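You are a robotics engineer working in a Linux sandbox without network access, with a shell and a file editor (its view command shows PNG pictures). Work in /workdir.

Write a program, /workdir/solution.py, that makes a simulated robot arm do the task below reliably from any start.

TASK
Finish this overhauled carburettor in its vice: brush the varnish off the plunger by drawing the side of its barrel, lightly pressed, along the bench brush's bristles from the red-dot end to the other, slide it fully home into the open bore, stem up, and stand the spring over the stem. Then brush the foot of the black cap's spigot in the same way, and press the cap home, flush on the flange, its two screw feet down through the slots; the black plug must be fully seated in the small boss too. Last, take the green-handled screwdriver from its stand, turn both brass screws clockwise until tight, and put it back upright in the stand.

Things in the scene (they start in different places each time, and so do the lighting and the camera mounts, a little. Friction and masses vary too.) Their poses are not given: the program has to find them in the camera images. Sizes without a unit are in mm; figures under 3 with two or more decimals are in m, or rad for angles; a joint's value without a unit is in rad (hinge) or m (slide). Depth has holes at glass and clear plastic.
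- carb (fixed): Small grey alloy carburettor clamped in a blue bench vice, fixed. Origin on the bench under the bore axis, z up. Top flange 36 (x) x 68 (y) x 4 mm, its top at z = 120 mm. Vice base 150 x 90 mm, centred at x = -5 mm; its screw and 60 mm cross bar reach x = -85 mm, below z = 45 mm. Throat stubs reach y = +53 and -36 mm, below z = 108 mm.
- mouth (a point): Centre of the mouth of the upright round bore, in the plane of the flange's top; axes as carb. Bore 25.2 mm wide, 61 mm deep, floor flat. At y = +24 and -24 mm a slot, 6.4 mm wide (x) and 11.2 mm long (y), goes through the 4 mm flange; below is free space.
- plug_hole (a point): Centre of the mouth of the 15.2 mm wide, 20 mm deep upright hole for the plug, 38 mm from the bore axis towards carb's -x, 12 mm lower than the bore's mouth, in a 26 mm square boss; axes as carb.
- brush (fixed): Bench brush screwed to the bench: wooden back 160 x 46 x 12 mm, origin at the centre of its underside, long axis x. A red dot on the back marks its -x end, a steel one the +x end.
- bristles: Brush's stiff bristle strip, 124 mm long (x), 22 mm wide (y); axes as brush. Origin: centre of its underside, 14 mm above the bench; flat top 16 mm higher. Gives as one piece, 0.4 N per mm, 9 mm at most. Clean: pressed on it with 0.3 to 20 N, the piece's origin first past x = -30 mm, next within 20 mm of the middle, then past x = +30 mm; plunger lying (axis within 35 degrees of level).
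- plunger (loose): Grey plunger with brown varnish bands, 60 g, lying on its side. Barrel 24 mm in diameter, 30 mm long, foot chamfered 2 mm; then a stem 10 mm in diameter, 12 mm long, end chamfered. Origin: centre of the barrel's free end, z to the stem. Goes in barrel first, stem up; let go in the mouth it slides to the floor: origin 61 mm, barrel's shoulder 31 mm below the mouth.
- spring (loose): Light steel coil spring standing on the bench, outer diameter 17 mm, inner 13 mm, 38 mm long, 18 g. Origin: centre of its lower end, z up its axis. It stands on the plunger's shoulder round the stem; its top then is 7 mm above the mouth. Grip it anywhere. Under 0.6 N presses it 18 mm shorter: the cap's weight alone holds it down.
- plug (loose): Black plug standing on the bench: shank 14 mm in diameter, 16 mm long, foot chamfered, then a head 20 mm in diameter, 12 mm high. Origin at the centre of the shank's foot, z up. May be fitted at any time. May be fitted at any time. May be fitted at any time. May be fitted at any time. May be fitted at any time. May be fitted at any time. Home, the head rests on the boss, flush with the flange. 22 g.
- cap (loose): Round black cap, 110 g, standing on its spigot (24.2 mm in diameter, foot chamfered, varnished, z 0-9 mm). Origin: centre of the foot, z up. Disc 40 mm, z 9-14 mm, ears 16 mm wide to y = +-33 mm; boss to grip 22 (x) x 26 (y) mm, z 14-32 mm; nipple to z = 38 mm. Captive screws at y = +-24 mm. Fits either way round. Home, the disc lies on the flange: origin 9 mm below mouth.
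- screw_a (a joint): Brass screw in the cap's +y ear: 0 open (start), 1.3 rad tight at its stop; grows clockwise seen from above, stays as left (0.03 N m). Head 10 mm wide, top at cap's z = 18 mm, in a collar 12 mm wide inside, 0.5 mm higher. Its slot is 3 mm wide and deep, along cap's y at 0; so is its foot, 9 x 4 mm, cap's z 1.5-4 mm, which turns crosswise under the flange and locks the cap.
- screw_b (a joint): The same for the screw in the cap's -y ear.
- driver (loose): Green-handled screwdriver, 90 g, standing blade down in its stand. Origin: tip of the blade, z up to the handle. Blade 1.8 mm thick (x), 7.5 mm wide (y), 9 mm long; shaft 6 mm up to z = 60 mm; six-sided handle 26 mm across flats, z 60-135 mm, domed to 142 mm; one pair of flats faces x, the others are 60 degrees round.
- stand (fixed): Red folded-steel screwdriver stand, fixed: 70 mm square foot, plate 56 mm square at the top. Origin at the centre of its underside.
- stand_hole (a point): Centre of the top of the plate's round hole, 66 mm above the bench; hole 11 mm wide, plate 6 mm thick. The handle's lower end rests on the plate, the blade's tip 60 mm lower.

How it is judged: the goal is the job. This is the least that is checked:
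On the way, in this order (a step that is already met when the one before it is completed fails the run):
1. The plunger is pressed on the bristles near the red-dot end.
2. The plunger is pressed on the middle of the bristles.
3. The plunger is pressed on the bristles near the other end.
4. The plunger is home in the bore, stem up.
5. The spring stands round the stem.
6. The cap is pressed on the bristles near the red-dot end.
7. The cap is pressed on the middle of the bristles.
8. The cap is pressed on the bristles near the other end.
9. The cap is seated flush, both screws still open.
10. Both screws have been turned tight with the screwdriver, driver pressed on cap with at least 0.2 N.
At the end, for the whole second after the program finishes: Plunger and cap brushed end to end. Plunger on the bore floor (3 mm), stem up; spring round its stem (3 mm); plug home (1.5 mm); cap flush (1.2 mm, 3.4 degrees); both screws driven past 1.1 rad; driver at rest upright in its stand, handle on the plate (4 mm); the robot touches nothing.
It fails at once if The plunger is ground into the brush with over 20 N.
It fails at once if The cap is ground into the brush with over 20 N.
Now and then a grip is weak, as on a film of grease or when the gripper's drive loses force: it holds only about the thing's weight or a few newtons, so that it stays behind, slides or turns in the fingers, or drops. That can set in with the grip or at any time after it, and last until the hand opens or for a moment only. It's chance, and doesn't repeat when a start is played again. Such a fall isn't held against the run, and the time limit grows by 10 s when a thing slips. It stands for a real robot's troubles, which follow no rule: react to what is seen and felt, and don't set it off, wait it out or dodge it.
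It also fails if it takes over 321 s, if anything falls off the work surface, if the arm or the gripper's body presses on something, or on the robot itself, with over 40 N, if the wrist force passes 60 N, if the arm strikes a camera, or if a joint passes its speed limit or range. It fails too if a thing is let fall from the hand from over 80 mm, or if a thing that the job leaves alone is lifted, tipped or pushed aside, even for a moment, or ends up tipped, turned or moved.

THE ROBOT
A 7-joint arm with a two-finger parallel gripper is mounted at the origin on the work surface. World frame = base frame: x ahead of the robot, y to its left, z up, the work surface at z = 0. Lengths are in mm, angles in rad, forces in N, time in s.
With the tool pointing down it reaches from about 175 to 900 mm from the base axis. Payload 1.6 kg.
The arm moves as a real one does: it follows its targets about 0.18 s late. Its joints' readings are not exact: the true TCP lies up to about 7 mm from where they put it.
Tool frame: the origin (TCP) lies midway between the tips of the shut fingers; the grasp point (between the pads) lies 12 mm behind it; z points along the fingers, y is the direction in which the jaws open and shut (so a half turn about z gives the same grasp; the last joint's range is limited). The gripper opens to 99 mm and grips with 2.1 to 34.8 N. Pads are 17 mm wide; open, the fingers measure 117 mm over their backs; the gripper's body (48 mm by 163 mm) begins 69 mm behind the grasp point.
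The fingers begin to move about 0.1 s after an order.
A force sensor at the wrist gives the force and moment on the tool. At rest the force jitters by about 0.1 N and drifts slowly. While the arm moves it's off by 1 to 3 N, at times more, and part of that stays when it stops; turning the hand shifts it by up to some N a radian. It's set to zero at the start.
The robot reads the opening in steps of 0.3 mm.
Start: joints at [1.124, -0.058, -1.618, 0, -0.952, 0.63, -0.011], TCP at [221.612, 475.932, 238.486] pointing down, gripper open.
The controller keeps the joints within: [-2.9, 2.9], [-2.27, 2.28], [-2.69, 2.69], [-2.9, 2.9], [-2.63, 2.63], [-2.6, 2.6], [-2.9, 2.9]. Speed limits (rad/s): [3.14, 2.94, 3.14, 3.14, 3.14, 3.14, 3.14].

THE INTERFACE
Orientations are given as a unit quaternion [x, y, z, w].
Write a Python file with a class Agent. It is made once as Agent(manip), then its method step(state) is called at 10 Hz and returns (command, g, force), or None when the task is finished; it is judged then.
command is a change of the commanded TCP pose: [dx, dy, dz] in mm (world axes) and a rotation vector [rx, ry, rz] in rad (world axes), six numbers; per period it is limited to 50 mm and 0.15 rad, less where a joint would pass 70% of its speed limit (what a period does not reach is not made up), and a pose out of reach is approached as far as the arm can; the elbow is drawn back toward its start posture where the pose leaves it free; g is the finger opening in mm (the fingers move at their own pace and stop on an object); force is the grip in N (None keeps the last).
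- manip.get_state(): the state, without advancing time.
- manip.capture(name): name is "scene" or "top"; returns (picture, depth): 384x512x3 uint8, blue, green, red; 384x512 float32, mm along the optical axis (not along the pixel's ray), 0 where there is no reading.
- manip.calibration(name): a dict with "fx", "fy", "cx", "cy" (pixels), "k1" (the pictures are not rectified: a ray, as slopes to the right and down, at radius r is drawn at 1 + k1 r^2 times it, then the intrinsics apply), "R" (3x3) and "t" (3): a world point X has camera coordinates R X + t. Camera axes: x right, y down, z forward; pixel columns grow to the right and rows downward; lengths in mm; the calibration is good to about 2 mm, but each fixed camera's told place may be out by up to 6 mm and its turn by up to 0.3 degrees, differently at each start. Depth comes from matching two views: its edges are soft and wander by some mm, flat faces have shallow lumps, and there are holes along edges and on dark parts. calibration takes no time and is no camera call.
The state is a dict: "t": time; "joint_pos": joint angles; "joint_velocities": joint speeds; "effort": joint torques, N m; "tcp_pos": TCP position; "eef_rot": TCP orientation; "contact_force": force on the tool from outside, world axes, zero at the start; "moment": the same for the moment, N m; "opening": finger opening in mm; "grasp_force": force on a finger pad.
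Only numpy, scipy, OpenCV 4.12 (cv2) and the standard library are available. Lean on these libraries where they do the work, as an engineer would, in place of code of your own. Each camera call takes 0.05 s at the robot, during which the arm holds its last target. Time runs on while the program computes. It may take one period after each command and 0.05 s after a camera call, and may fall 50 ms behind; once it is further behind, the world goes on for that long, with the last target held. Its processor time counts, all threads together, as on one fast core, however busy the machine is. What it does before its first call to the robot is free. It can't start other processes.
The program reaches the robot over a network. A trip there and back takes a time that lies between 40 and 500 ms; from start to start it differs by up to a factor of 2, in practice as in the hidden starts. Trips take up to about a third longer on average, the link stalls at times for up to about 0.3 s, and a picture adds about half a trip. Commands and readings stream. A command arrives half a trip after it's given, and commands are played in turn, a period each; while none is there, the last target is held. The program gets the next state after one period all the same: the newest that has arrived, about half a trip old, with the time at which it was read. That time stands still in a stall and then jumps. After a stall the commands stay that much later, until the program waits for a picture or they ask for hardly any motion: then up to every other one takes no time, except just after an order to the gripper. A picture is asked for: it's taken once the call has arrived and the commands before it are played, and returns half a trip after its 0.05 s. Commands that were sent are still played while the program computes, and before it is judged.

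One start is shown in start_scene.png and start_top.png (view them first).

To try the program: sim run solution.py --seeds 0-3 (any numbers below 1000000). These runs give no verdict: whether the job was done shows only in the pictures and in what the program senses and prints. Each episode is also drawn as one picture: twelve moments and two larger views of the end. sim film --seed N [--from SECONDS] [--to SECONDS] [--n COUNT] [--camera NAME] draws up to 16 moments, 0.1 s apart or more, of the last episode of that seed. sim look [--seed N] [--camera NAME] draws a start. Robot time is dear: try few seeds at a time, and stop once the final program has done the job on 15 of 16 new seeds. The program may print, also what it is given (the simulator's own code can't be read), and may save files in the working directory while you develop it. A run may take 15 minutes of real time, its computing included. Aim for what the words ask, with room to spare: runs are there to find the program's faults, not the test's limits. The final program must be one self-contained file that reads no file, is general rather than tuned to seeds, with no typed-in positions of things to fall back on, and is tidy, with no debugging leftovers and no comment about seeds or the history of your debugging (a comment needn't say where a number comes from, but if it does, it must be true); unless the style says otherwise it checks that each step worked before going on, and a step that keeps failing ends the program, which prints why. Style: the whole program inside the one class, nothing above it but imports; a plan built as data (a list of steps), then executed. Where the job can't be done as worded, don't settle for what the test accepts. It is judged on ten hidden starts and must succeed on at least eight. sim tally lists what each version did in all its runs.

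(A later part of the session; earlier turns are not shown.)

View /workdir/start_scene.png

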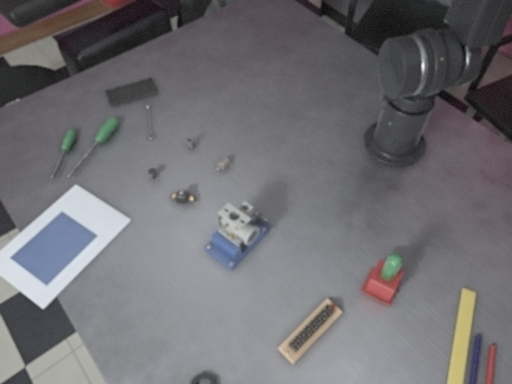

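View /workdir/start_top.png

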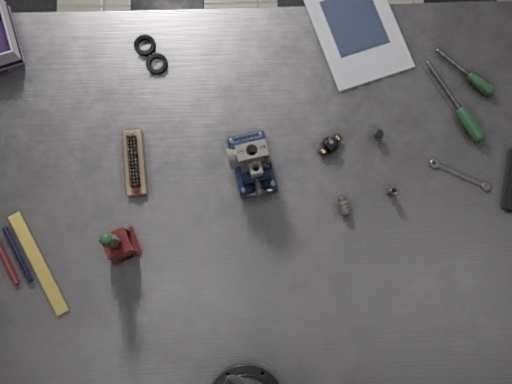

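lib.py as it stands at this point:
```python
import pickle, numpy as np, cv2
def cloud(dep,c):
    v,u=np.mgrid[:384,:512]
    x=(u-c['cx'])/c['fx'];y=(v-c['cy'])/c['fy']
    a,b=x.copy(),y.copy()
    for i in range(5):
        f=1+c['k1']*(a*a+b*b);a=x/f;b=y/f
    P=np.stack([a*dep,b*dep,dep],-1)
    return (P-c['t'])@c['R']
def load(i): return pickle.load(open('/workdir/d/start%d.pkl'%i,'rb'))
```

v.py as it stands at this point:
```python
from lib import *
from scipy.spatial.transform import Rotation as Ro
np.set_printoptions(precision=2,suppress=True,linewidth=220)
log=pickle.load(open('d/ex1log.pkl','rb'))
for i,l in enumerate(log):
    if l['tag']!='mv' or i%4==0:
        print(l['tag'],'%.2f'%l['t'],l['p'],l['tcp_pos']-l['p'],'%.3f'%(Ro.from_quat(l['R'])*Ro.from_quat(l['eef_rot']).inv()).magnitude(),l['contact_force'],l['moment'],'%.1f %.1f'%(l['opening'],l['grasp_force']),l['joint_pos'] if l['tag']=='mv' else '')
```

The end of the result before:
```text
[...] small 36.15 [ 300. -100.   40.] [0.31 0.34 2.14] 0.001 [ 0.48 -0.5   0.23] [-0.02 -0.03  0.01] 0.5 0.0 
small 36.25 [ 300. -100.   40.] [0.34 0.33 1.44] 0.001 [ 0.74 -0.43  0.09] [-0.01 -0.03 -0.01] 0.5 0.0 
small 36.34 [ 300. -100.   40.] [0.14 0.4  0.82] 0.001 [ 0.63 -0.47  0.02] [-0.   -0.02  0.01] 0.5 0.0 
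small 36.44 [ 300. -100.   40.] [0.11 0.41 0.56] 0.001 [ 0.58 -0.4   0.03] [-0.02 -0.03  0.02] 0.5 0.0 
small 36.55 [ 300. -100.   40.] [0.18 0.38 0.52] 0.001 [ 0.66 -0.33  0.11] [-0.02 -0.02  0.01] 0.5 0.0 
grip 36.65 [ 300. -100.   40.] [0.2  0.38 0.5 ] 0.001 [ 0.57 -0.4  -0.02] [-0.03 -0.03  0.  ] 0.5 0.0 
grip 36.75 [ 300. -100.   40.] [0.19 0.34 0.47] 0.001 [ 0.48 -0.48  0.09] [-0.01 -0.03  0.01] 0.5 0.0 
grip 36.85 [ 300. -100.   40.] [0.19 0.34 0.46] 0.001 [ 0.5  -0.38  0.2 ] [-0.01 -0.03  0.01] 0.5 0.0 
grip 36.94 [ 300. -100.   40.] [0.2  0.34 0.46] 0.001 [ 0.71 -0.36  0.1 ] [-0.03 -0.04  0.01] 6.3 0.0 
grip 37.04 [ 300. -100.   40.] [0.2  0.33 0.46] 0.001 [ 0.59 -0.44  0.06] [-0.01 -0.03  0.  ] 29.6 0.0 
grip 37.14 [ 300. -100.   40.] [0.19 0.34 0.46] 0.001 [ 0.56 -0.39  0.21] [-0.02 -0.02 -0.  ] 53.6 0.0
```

```bash
cd /workdir; cat >> lib.py <<'E'
import warnings; warnings.filterwarnings('ignore')
def proj(X,c):
    p=c['R']@X+c['t'];a=p[:2]/p[2];a=a*(1+c['k1']*(a@a));return a*c['fx']+[c['cx'],c['cy']]
def fuse(fr):
    D=np.array([x[1] for x in fr]);D[D==0]=np.nan
    return np.mean([x[0] for x in fr],0).astype(np.float32),np.nanmean(D,0)
E
cat > v.py <<'E'
from lib import *
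rows=[]
for i in range(0,16,2):
    d=load(i);row=[]
    im,dep=fuse(d['top']);P=cloud(dep,d['top_cal'])
    ok=(abs(P[...,2])<15)&(P[...,0]>200)&(P[...,0]<700)
    Q=P[ok]
    for k in range(3):
        w=np.linalg.lstsq(np.c_[Q[:,:2]-[500,0],np.ones(len(Q))],Q[:,2],rcond=None)[0];r=Q[:,2]-(Q[:,:2]-[500,0])@w[:2]-w[2];Q=Q[abs(r)<4]
    print(i,w.round(4),r.std())
    H=P[...,2]-(P[...,:2]-[500,0])@w[:2]-w[2]
    m=((H>9)&(P[...,0]>250)&(P[...,0]<680)&(P[...,1]<400)&(P[...,1]>-410)).astype(np.uint8)
    n,l,st,ce=cv2.connectedComponentsWithStats(m)
    L=sorted([(st[k,4],k) for k in range(1,n) if st[k,4]>25])
    print([(int(a),round(H[l==k].max())) for a,k in L])
    for a,k in L[:4]:
        u=tuple(ce[k]);r=18
        c=cv2.getRectSubPix(im,(2*r,2*r),u)
        row.append(cv2.resize(np.clip(c*1.3,0,255).astype(np.uint8),(192,192),interpolation=cv2.INTER_CUBIC))
        c=cv2.getRectSubPix(np.nan_to_num(H,nan=-9).astype(np.float32),(2*r,2*r),tuple(np.round(u)+.5))
        row.append(cv2.resize(cv2.applyColorMap(np.clip((c+5)*6,0,255).astype(np.uint8),cv2.COLORMAP_JET),(192,192),interpolation=cv2.INTER_NEAREST))
    q=np.nanmean(P[(H>60)&(H<160)&(P[...,1]>200)&(P[...,1]<400)&(P[...,0]>250)&(P[...,0]<450)],0)
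    for cam in ('top','scene'):
        im,_=fuse(d[cam]);c=cv2.getRectSubPix(im,(64,64),tuple(proj(q,d[cam+'_cal'])))
        row.append(cv2.resize(np.clip(c*1.7,0,255).astype(np.uint8),(192,192),interpolation=cv2.INTER_CUBIC))
    rows.append(np.hstack(row[:10]))
cv2.imwrite('a.png',np.vstack(rows))
E
python3 v.py
```

View /workdir/a.png

```text
0 [-3.0000e-04  1.7000e-03  5.3624e+00] 1.607667203906332
[(59, 28), (80, 25), (171, 26), (324, 38), (1018, 148), (1088, 31), (2610, 121)]
2 [3.5000e-03 3.0000e-04 5.5689e+00] 1.6370587928770084
[(60, 23), (67, 26), (152, 25), (245, 38), (919, 149), (1126, 30), (2491, 122)]
4 [-2.0000e-03 -3.0000e-04 -3.3397e+00] 1.6280879357799751
[(62, 22), (84, 30), (134, 26), (244, 36), (948, 149), (1009, 30), (2469, 122)]
6 [ 0.0015 -0.0041 -0.7028] 1.628745343527007
[(69, 22), (78, 30), (163, 24), (250, 37), (948, 148), (1106, 31), (2453, 120)]
8 [-4.0000e-04  6.0000e-04  1.0161e+00] 1.6162807231959844
[(82, 25), (93, 28), (176, 28), (299, 37), (855, 149), (1041, 32), (2387, 121)]
10 [-7.0000e-04  3.6000e-03  2.8409e+00] 1.6539828871218838
[(64, 28), (70, 25), (142, 27), (294, 38), (901, 147), (1092, 33), (2356, 122)]
12 [0.0033 0.0035 0.8379] 1.6217238659505964
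[(60, 27), (70, 23), (151, 25), (242, 38), (956, 150), (1056, 34), (2542, 122)]
14 [-2.0000e-04 -1.3000e-03  6.0731e+00] 1.6450822132356573
[(68, 29), (73, 28), (165, 26), (245, 36), (917, 146), (1042, 31), (2366, 120)]
```

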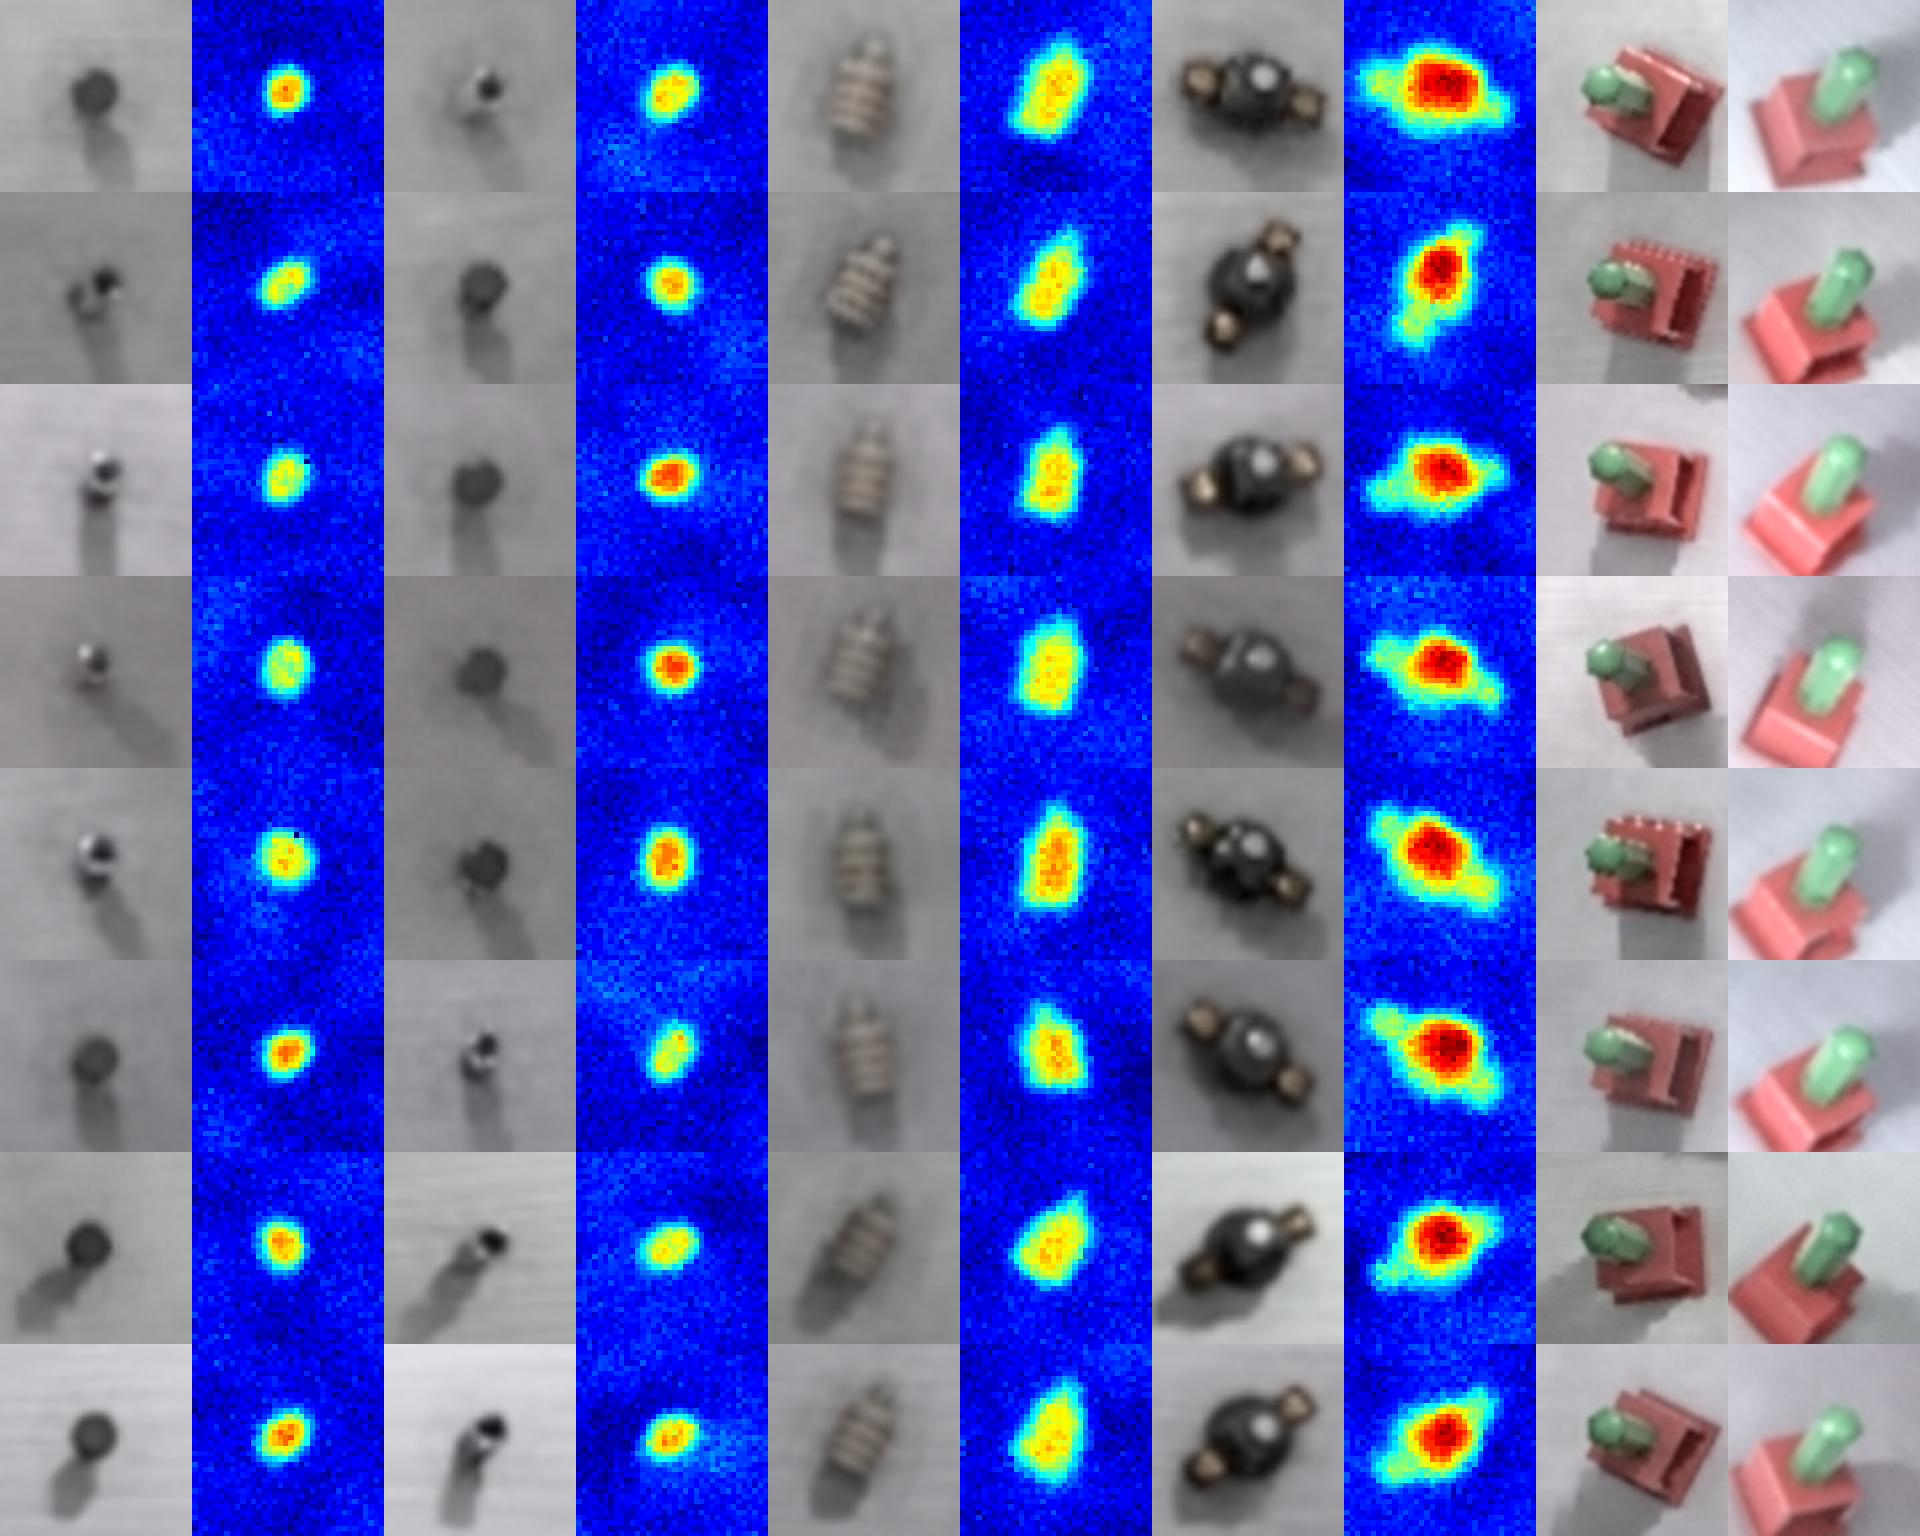

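```bash
cd /workdir; cat > p_vision.py <<'E'
    # ------------------------------------------------------------------ vision

    def photograph(self, frames=4):
        """Average a few top views; returns colour, world points and height over the bench."""
        shots = [self.manip.capture("top") for _ in range(frames)]
        colour = np.mean([s[0] for s in shots], axis=0).astype(np.float32)
        depths = np.array([s[1] for s in shots])
        count = (depths > 0).sum(axis=0)
        depth = np.where(count > 0, depths.sum(axis=0) / np.maximum(count, 1), np.nan)
        if self.eye is None:
            self.level_camera(depth)
        points = self.eye + self.rays(*np.mgrid[:depth.shape[0], :depth.shape[1]]) * depth[..., None]
        self.colour, self.points = colour, points
        self.height = np.nan_to_num(points[..., 2]).astype(np.float32)

    def rays(self, rows, cols):
        """World directions of pixels, scaled to unit depth."""
        c = self.lens
        x, y = (cols - c["cx"]) / c["fx"], (rows - c["cy"]) / c["fy"]
        scale = 1.0
        for _ in range(3):
            scale = 1 / (1 + c["k1"] * (x * x + y * y) * scale ** 2)
        return np.stack([x * scale, y * scale, np.ones_like(x)], axis=-1) @ self.view

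    def pixel(self, point):
        c = self.lens
        p = self.view @ (point - self.eye)
        s = p[:2] / p[2]
        s = s * (1 + c["k1"] * (s @ s))
        return s[1] * c["fy"] + c["cy"], s[0] * c["fx"] + c["cx"]

    def level_camera(self, depth):
        """Correct the camera's told tilt and height so that the bench is the plane z = 0."""
        self.view = np.array(self.lens["R"])
        self.eye = -self.view.T @ np.array(self.lens["t"])
        rows, cols = np.mgrid[:depth.shape[0]:3, :depth.shape[1]:3]
        p = self.eye + self.rays(rows, cols) * depth[::3, ::3, None]
        p = p[np.abs(p[..., 2]) < 20]
        design = np.c_[p[:, :2] - self.eye[:2], np.ones(len(p))]
        keep = np.ones(len(p), bool)
        for band in (8, 4, 3, 3):
            plane = np.linalg.lstsq(design[keep], p[keep, 2], rcond=None)[0]
            keep = np.abs(design @ plane - p[:, 2]) < band
        self.view = self.view @ Rotation.from_rotvec([-plane[1], plane[0], 0]).as_matrix().T
        self.eye[2] -= plane[2]

    @staticmethod
    def cast(solids, origin, rays):
        """Ray-cast upright boxes and cylinders; returns the range and paint of each first hit."""
        inverse = 1 / np.where(np.abs(rays) < 1e-6, 1e-6, rays)
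        flat = rays[0] ** 2 + rays[1] ** 2 + 1e-9
        reach = np.full(rays.shape[1], np.inf, np.float32)
        paint = np.zeros(rays.shape[1], int)
        for top, side, x, y, size, z0, z1 in solids:
            ox, oy = float(origin[0] - x), float(origin[1] - y)
            if np.isscalar(size):
                mid = -(ox * rays[0] + oy * rays[1]) / flat
                gap = (size / 2) ** 2 - (ox * rays[1] - oy * rays[0]) ** 2 / flat
                half = np.where(gap > 0, np.sqrt(np.abs(gap) / flat), -1)
                near, far = mid - half, mid + half
            else:
                mx, hx = -ox * inverse[0], np.abs(size[0] / 2 * inverse[0])
                my, hy = -oy * inverse[1], np.abs(size[1] / 2 * inverse[1])
                near, far = np.maximum(mx - hx, my - hy), np.minimum(mx + hx, my + hy)
            mz, hz = float((z0 + z1) / 2 - origin[2]) * inverse[2], np.abs((z1 - z0) / 2 * inverse[2])
            entry = np.maximum(near, mz - hz)
            hit = (entry < np.minimum(far, mz + hz)) & (entry < reach)
            reach[hit] = entry[hit]
            paint[hit] = np.where(near[hit] < entry[hit], top, side)
        return reach, paint

    def fit(self, name, rest, spot, yaws, floor=0.0, fine=True):
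        """Match a model, lying in one of its rest poses near a spot, to the last photograph."""
        solids, radius, _ = self.MODELS[name]
        tilt, lift, middle = self.MODELS[name][2][rest]
        lean = Rotation.from_euler("y", tilt, degrees=True).as_matrix()
        row, col = self.pixel(np.r_[spot, floor + 0.6 * self.crown(name, rest)])
        half = int(radius * self.lens["fx"] / self.eye[2]) + 7
        r0, r1 = max(int(row) - half, 0), min(int(row) + half, self.height.shape[0])
        c0, c1 = max(int(col) - half, 0), min(int(col) + half, self.height.shape[1])
        shape = (r1 - r0, c1 - c0)
        sub = 2 if fine and radius < 60 else 1
        rows, cols = np.mgrid[:shape[0] * sub, :shape[1] * sub]
        rays = self.rays(r0 + (rows + 0.5) / sub - 0.5, c0 + (cols + 0.5) / sub - 0.5)
        rays = rays.reshape(-1, 3).T.astype(np.float32)
        height = self.height[r0:r1, c0:c1]
        seen = np.isfinite(self.points[r0:r1, c0:c1, 2])
        logs = np.log(self.colour[r0:r1, c0:c1].reshape(-1, 3) + 10)
        hue = np.c_[logs.mean(axis=1) / 0.12, (logs[:, 2] - logs[:, 0]) / 0.03, (logs[:, 2] - logs[:, 1]) / 0.03]
        paints = sorted({p for s in solids for p in s[:2]})

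        def soften(layer, sigma):
            layer = layer.reshape(rows.shape).astype(np.float32)
            return cv2.GaussianBlur(cv2.resize(layer, shape[::-1], interpolation=cv2.INTER_AREA), (0, 0), sigma)

        def placed(x):
            turn = Rotation.from_euler("z", x[2] / radius).as_matrix() @ lean
            axis = turn[:, 2]
            return turn, np.array([x[0] - middle * axis[0], x[1] - middle * axis[1], floor + lift])

        def misfit(x):
            turn, origin = placed(x)
            reach, paint = self.cast(solids, turn.T @ (self.eye - origin), turn.T.astype(np.float32) @ rays)
            drawn = soften(np.where(paint > 0, self.eye[2] + reach * rays[2], floor), 1.3)
            relief = np.log1p(((drawn - height)[seen] / 4) ** 2).sum()
            cover = np.stack([np.ones(len(hue))] + [soften(paint == p, 0.8).ravel() for p in paints], axis=1)
            shades = np.linalg.solve(cover.T @ cover + 0.01 * np.eye(cover.shape[1]), cover.T @ hue)
            return relief + np.log1p((hue - cover @ shades) ** 2).sum(), relief, shades

        start = min(([*spot, yaw * radius] for yaw in yaws), key=lambda x: misfit(x)[0])
        best = minimize(lambda x: misfit(x)[0], start, method="Nelder-Mead",
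                        options={"initial_simplex": start + np.vstack([np.zeros(3), 3 * np.eye(3)]),
                                 "xatol": 0.15 if fine else 0.8, "fatol": np.inf, "maxfev": 90}).x
        _, relief, shades = misfit(best)
        blank = np.log1p(((height - floor)[seen] / 4) ** 2).sum()
        turn, origin = placed(best)
        return SimpleNamespace(name=name, rest=rest, spot=best[:2], yaw=best[2] / radius, origin=origin,
                               axis=turn[:, 2], floor=floor, gain=blank - relief, blank=blank,
                               shades=dict(zip(paints, shades[1:])))

    def crown(self, name, rest):
        """Height of the top of a model in a rest pose."""
        solids, _, rests = self.MODELS[name]
        tilt, lift = np.radians(rests[rest][0]), rests[rest][1]
        return lift + max(max(z0 * np.cos(tilt), z1 * np.cos(tilt)) + np.atleast_1d(size)[0] / 2 * np.sin(tilt)
                          for _, _, _, _, size, z0, z1 in solids)

    def blobs(self, mask, least):
        """Pixel masks of the connected patches of a mask, largest first."""
        _, labels, stats, _ = cv2.connectedComponentsWithStats(mask.astype(np.uint8))
        order = 1 + np.argsort(-stats[1:, cv2.CC_STAT_AREA])
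        return [labels == k for k in order if stats[k, cv2.CC_STAT_AREA] >= least]
E
cat > p_models.py <<'E'
    # Models for the camera. A solid is (paint of its ends, paint of its side, x, y, diameter or
    # (x, y) size, z0, z1). Each model has a radius and its rest poses: (tilt about y in degrees,
    # height of the origin, distance along z from the origin to the middle).
    MODELS = {
        "carb": ([(1, 2, 0, 0, (36, 68), 116, 120), (3, 3, 0, 0, 25.2, 119, 120.1),
                  (4, 4, 0, 24, (6.4, 11.2), 119, 120.1), (4, 4, 0, -24, (6.4, 11.2), 119, 120.1),
                  (1, 2, -38, 0, (26, 26), 84, 108), (3, 3, -38, 0, 15.2, 107, 108.1),
                  (2, 2, 0, 8.5, (38, 89), 60, 100), (5, 5, -5, 0, (150, 90), 0, 12),
                  (5, 5, 0, 0, (80, 76), 0, 50)], 95, {"up": (0, 0, 0)}),
        "brush": ([(1, 1, 0, 0, (160, 46), 0, 12), (2, 2, 0, 0, (124, 22), 14, 30)], 85, {"up": (0, 0, 0)}),
        "stand": ([(1, 1, 0, 0, (70, 70), 0, 4), (2, 1, 0, 0, (56, 56), 4, 66),
                   (3, 3, 0, 0, 27, 66, 141), (3, 3, 0, 0, 18, 141, 148)], 70, {"up": (0, 0, 0)}),
        "plunger": ([(1, 1, 0, 0, 24, 0, 30), (2, 2, 0, 0, 10, 30, 42)], 28,
                    {"lying": (90, 12, 17), "up": (0, 0, 0)}),
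        "spring": ([(1, 1, 0, 0, 17, 0, 35), (2, 2, 0, 0, 12, 30, 36)], 28,
                   {"up": (0, 0, 0), "lying": (90, 8.5, 19)}),
        "plug": ([(1, 1, 0, 0, 14, 0, 16), (1, 1, 0, 0, 20, 16, 28)], 28,
                 {"up": (0, 0, 0), "lying": (79, 7, 16), "over": (180, 28, 0)}),
        "cap": ([(1, 1, 0, 0, 24.2, 0, 9), (1, 1, 0, 0, 40, 9, 14), (1, 1, 0, 0, (16, 66), 9, 14),
                 (1, 1, 0, 0, (22, 26), 14, 32), (3, 3, 0, 0, 9, 32, 38),
                 (2, 1, 0, 24, 12, 14, 18), (2, 1, 0, -24, 12, 14, 18)], 38,
                {"up": (0, 0, 0), "lying": (117, 24.2, 16)}),
        "driver": ([(2, 2, 0, 0, 6, 0, 60), (1, 1, 0, 0, 27, 60, 139)], 80, {"lying": (90, 13, 95)}),
    }

E
cat > tv.py <<'E'
from lib import *
import time,sys
src="import numpy as np, cv2\nfrom types import SimpleNamespace\nfrom scipy.optimize import minimize\nfrom scipy.spatial.transform import Rotation\nclass V:\n"+open('p_models.py').read()+open('p_vision.py').read()
exec(src)
np.set_printoptions(precision=1,suppress=True,linewidth=220)
class M:
    def __init__(s,d,cam): s.d=d;s.i=0;s.cam=cam
    def capture(s,n): s.i+=1;return s.d[s.cam][s.i%4]
for i in range(int(sys.argv[1]),int(sys.argv[2])):
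    d=load(i);res={}
    for cam in ('top','scene'):
        v=V();v.manip=M(d,cam);v.lens=d[cam+'_cal'];v.eye=None;t=time.process_time();v.photograph()
        P=v.points;H=v.height
        if cam=='top':
            inn=(P[...,0]>250)&(P[...,0]<680)&(abs(P[...,1])<410)
            B=v.blobs((H>9)&inn,25);B=[b for b in B if P[b][:,0].max()<675 and abs(P[b][:,1]).max()<405]
            c=P[B[0]&(H>114)].mean(0)[:2]
            res['carb']=v.fit('carb','up',c,np.arange(24)*np.pi/12)
            for b in B[1:3]:
                if H[b].max()>100: res['stand']=v.fit('stand','up',P[b&(H>130)].mean(0)[:2],np.arange(6)*np.pi/12)
                else: res['brush']=v.fit('brush','up',P[b].mean(0)[:2],np.arange(12)*np.pi/12)
            print(i,'t',time.process_time()-t)
            for b in B[3:]:
                out=[]
                for n in ('plunger','spring','plug','cap'):
                    for r in v.MODELS[n][2]:
                        f=v.fit(n,r,P[b].mean(0)[:2],np.arange(12)*np.pi/6,fine=False);out.append(f)
                out.sort(key=lambda f:-f.gain)
                print('  ',b.sum(),' | '.join('%s %s %.0f/%.0f %s'%(f.name,f.rest,f.gain,f.blank,f.shades[1]) for f in out[:4]))
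                f=out[0];res[f.name]=v.fit(f.name,f.rest,f.spot,[f.yaw])
            print('t',time.process_time()-t)
        else:
            for n,f in res.items():
                g=v.fit(n,f.rest,f.spot,[f.yaw]);print('    ',n,f.spot,'%.1f'%np.degrees(f.yaw),g.spot-f.spot,'%.1f'%np.degrees(g.yaw-f.yaw))
E
OMP_NUM_THREADS=1 python3 tv.py 0 8
```

```text
0 t 0.19493043599999998
   317 cap up 998/1388 [-8.6  2.2  1.1] | cap lying 946/1388 [-7.3  2.8  1.4] | plunger lying 428/1287 [-8.8  1.7  0.9] | plunger up 422/1291 [-8.4  2.   1. ]
   171 plunger lying 523/782 [-2.   3.5  1.7] | plunger up 272/784 [-1.9  3.8  1.9] | spring lying 266/787 [-1.8  3.8  1.9] | plug up 253/782 [-1.9  4.4  2.2]
   80 plug up 217/469 [-3.  -0.   0.4] | plug over 216/469 [-3.2 -0.   0.4] | plug lying 209/470 [-3.   0.   0.4] | spring up 185/464 [-1.7 -0.1  0.2]
   58 plug over 169/444 [-6.3  0.6  0.3] | plug up 99/444 [-6.4  0.7  0.4] | plug lying 93/444 [-5.8  0.5  0.3] | spring up 58/444 [-6.2  0.5  0.3]
t 0.72946584
     carb [545.3 -11. ] 337.4 [-5.2 -2.4] 1.7
     brush [574.  274.2] 6.7 [-4.8 -1.4] -0.4
     stand [373.1 314.7] 60.9 [-7.5 -2.5] 1.2
     cap [ 606.2 -318.1] 164.6 [-4.1 -5.3] 0.2
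     plunger [ 434.4 -231.2] 338.4 [-6.4 -2.1] 10.5
     plug [ 550.4 -227. ] 8.6 [-9.6 -6. ] 17.9
1 t 0.18268021
   225 cap up 482/1129 [-9.7  2.1  0.9] | plunger lying 383/998 [-9.3  1.6  0.7] | plunger up 334/1004 [-11.5   1.1   0.3] | cap lying 303/1129 [-8.2  2.6  1.2]
   154 plunger lying 480/693 [-3.2  3.3  1.6] | spring lying 248/693 [-3.   3.7  1.8] | plug up 247/693 [-3.1  4.3  2.1] | plug lying 238/693 [-3.5  3.7  1.8]
   92 plug up 282/523 [-7.2  0.6  0.2] | spring up 218/521 [-7.6  0.3  0. ] | plug over 169/523 [-7.3  0.6  0.2] | plug lying 159/523 [-6.7  0.5  0.1]
   78 plug up 206/486 [-5.8 -0.1  0.2] | plug over 203/486 [-5.8 -0.1  0.2] | spring up 195/483 [-5.4 -0.   0.2] | plug lying 158/486 [-5.6 -0.1  0.1]
t 0.6737253809999999
     carb [530.6  59.5] 20.1 [ 4.5 -3.6] 0.4
     brush [540.3 260.1] -2.1 [ 6.  -3.1] -0.3
     stand [364.7 264.3] 1.6 [ 5.  -4.3] 0.2
     cap [ 570.3 -213.7] 125.8 [ 5.3 -2. ] 3.2
     plunger [ 401.3 -235.5] 329.1 [ 5.1 -3.7] 0.8
     plug [ 586.3 -301.3] 2.1 [ 4.3 -4. ] 5.5
2 t 0.1825543879999998
   245 cap up 746/1162 [-9.5  2.2  1.2] | cap lying 554/1162 [-8.   3.1  1.6] | plunger lying 424/1031 [-7.6  1.6  0.9] | plunger up 404/1031 [-9.9  2.3  1.2]
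   152 plunger lying 466/658 [-1.8  3.2  1.6] | spring lying 263/660 [-1.3  3.5  1.7] | plug up 240/658 [-1.2  4.2  2.1] | plunger up 230/657 [-1.9  3.3  1.7]
   67 plug over 189/437 [-6.3  0.5  0.3] | plug up 185/437 [-6.3  0.5  0.3] | plug lying 137/437 [-6.   0.4  0.3] | spring up 108/437 [-6.8  0.4  0.3]
   60 plug over 171/422 [-4.3  0.1  0.5] | plug lying 123/415 [-4.   0.1  0.5] | plug up 113/422 [-4.1  0.1  0.5] | spring up 90/423 [-3.1  0.2  0.5]
t 0.6928353110000001
     carb [518.4  -6.2] 340.7 [-3.5  0.3] 1.9
     brush [558.9 268.5] 166.8 [-2.2  1.4] 0.6
     stand [355.9 299.9] 69.0 [-4.2 -0.2] 0.6
     cap [ 558.8 -209. ] 55.2 [-3.2  1.2] -0.5
     plunger [ 433.5 -227. ] 328.1 [-6.   1.9] 0.7
     plug [ 466.5 -352. ] 9.1 [-7.7 -4.7] 12.1
3 t 0.15396930100000006
   258 cap up 775/1222 [-8.5  1.4  0.4] | cap lying 593/1222 [-7.4  2.1  0.6] | plunger lying 410/1067 [-8.2  0.7 -0. ] | plunger up 326/1087 [-9.4  1.1  0.2]
   117 plunger lying 273/561 [-2.2  3.2  1.2] | spring lying 255/565 [-1.7  3.5  1.2] | plug lying 248/565 [-1.7  3.7  1.3] | plug up 227/561 [-1.6  4.1  1.5]
   79 plug up 254/498 [-5.9  0.4 -0. ] | spring up 231/498 [-5.7  0.3  0.1] | plug over 207/498 [-6.   0.4 -0. ] | plug lying 176/499 [-5.5  0.3  0. ]
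   65 plug over 174/383 [-3.4  0.1  0.6] | plug lying 141/383 [-3.1  0.1  0.5] | plug up 113/383 [-3.4  0.1  0.6] | spring up 90/383 [-2.5 -0.   0.3]
t 0.62570798
     carb [506.3 -12.8] 2.7 [-0.4  3.3] 1.3
     brush [534.2 257.5] 170.9 [-0.7  2.6] -0.6
     stand [378.  267.5] -0.9 [-1.9  0.4] 2.0
     cap [ 545.1 -189.9] 121.7 [-0.1  3.4] 1.1
     plunger [ 409.4 -227.5] 334.0 [-0.5  4.2] 5.4
     plug [ 482.7 -364.7] 6.7 [-0.5 -5.1] 13.1
4 t 0.17602975300000034
   239 cap up 642/1141 [-9.3  2.4  0.9] | cap lying 500/1141 [-7.7  3.   1. ] | plunger lying 436/1015 [-9.6  1.8  0.6] | plunger up 397/1017 [-10.9   2.9   1. ]
   133 plunger lying 336/630 [-2.2  3.7  1.2] | spring lying 266/630 [-1.9  3.8  1.2] | plug up 236/635 [-2.1  4.7  1.6] | plug lying 231/630 [-2.4  4.1  1.4]
   81 plug up 243/466 [-6.   0.7  0. ] | spring up 234/463 [-5.9  0.5  0. ] | plug over 204/466 [-6.   0.7  0. ] | plug lying 140/466 [-5.5  0.6  0. ]
   62 plug over 119/339 [-5.5 -0.2  0.5] | plug lying 119/340 [-5.1 -0.2  0.5] | plug up 100/339 [-5.3 -0.2  0.5] | spring up 79/339 [-5.7 -0.1  0.7]
t 0.6987938919999999
     carb [558.8  13.1] 340.9 [ 1.7 -0.6] 1.0
     brush [557.6 253.8] 170.4 [0.  1.5] 0.3
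     stand [382.4 292.8] -1.8 [-0.7 -0.9] -0.2
     cap [ 588.8 -336.7] 19.3 [5.3 0.4] 0.2
     plunger [ 428.1 -207.2] 171.6 [ 4.3 -3.2] -1.6
     plug [ 569.9 -191.7] 10.3 [-1.8 -2.3] 7.6
5 t 0.1649079560000004
   298 cap up 850/1366 [-10.2   2.    0.5] | cap lying 700/1366 [-8.7  2.7  0.8] | plunger lying 410/1226 [-9.9  1.2  0.1] | plunger up 391/1222 [-11.2   1.4   0.1]
   169 plunger lying 496/728 [-2.1  3.5  1.1] | plunger up 325/730 [-3.   3.8  1.2] | plug up 256/728 [-2.   4.5  1.4] | spring lying 250/730 [-2.1  3.8  1.1]
   81 plug up 236/486 [-6.7  0.5 -0.1] | spring up 222/486 [-7.4  0.3  0.1] | plug over 211/486 [-6.5  0.5 -0.1] | plug lying 163/486 [-6.2  0.4 -0. ]
   59 plug over 169/354 [-8.  -0.3  0.9] | plug lying 112/354 [-7.9 -0.3  0.8] | plug up 109/354 [-7.7 -0.3  0.9] | spring up 55/358 [-8.4 -0.2  0.8]
t 0.6910883940000003
     carb [550.6  41.1] 349.1 [5.6 2.4] 1.2
     brush [530.6 254. ] 166.9 [5.4 3.4] 0.6
     stand [342.  319.5] 74.8 [ 4.1 -0.3] 0.6
     cap [ 471.3 -353.2] 110.0 [9.2 0.8] 1.5
     plunger [ 405.3 -235.4] 128.8 [ 4.9 -0.9] 1.3
     plug [ 609.3 -345.7] -0.5 [ 4.3 -0.8] -4.1
6 t 0.18311191000000004
   248 cap up 690/1183 [-5.8  0.7  0.2] | cap lying 501/1183 [-5.2  1.2  0.4] | plunger up 425/1055 [-5.8 -0.  -0.2] | plunger lying 422/1056 [-4.9  0.1 -0.2]
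   163 plunger lying 446/702 [-1.8  2.5  0.7] | spring lying 265/699 [-2.4  2.4  0.7] | plug up 248/702 [-1.8  3.2  0.9] | plug lying 246/702 [-2.1  2.8  0.8]
   78 plug up 264/487 [-5.   0.3 -0. ] | spring up 213/487 [-4.7  0.3 -0. ] | plug over 212/487 [-5.   0.3 -0. ] | plug lying 147/487 [-4.3  0.3 -0. ]
   69 plug over 184/455 [-3.2  0.1  0.6] | plug lying 174/455 [-2.8  0.1  0.5] | plug up 151/455 [-3.2  0.1  0.6] | spring up 128/455 [-2.8  0.1  0.6]
t 0.6899418950000005
     carb [531.8   1. ] -6.1 [ 5.4 -2.4] 0.5
     brush [572.9 268.6] -4.4 [ 7.5 -2.3] -0.2
     stand [369.6 271.5] 20.7 [ 4.5 -3.9] 0.3
     cap [ 586.7 -323.5] 156.1 [ 5.1 -3.9] -1.1
     plunger [ 396.3 -244.5] 176.1 [ 5.9 -1.3] -10.0
     plug [ 568. -223.] 8.0 [ 3.5 -4.9] 10.0
7 t 0.16314317700000025
   294 cap up 945/1292 [-8.2  1.8  1.1] | cap lying 749/1292 [-6.9  2.5  1.3] | plunger up 428/1175 [-8.1  0.8  0.7] | plunger lying 389/1174 [-7.8  0.4  0.5]
   169 plunger lying 513/749 [-2.2  3.   1.6] | spring lying 259/749 [-1.8  3.2  1.7] | plug up 244/749 [-1.8  3.7  1.9] | plunger up 233/755 [-2.6  3.1  1.6]
   82 plug up 244/437 [-4.1  0.2  0.3] | spring up 206/435 [-3.9  0.3  0.5] | plug over 194/437 [-4.5  0.2  0.3] | plug lying 188/436 [-4.1  0.2  0.3]
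   74 plug up 209/407 [-5.6  0.3  0.3] | plug over 177/407 [-5.7  0.3  0.2] | spring up 155/407 [-5.5  0.2  0.2] | plug lying 119/407 [-5.3  0.2  0.2]
t 0.6591987860000001
     carb [535.6  50.2] 347.2 [4.  1.8] 0.8
     brush [536.4 273.6] 9.0 [6.6 2.7] -0.3
     stand [373.3 287.9] 77.7 [5.1 1.3] -0.4
     cap [ 450.4 -367.4] 145.4 [2.7 3.2] -1.3
     plunger [ 430.6 -207.3] 11.3 [3.8 3.5] 4.6
     plug [ 599.5 -325.3] 33.0 [1.7 1.3] 2.9
```

```bash
cd /workdir; cat > v.py <<'E'
exec(open('tv.py').read().split('for i in range(int')[0])
rows=[]
for i in range(16):
    d=load(i);row=[]
    v=V();v.manip=M(d,'top');v.lens=d['top_cal'];v.eye=None;v.photograph();P=v.points;H=v.height
    B=v.blobs((H>9)&(P[...,0]>350)&(P[...,0]<480)&(P[...,1]<-150)&(P[...,1]>-290),25);c0=P[B[0]].mean(0)
    for cam in ('top','scene'):
        v=V();v.manip=M(d,cam);v.lens=d[cam+'_cal'];v.eye=None;v.photograph()
        r,c=map(int,v.pixel(c0));k=14
        im=v.colour[r-k:r+k,c-k:c+k];L=np.log(im+10)
        up=lambda a,m=cv2.INTER_CUBIC:cv2.resize(np.clip(a,0,255).astype(np.uint8),(160,160),interpolation=m)
        row.append(up((im-im.mean())*3+128));row.append(cv2.cvtColor(up((L[...,2]-L[...,0]-np.median(L[...,2]-L[...,0]))*1200+40),8))
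        row.append(cv2.applyColorMap(up((v.height[r-k:r+k,c-k:c+k]+5)*8,0),cv2.COLORMAP_JET))
    rows.append(np.hstack(row))
cv2.imwrite('a.png',np.hstack([np.vstack(rows[:8]),np.vstack(rows[8:])]))
E
python3 v.py
```

View /workdir/a.png

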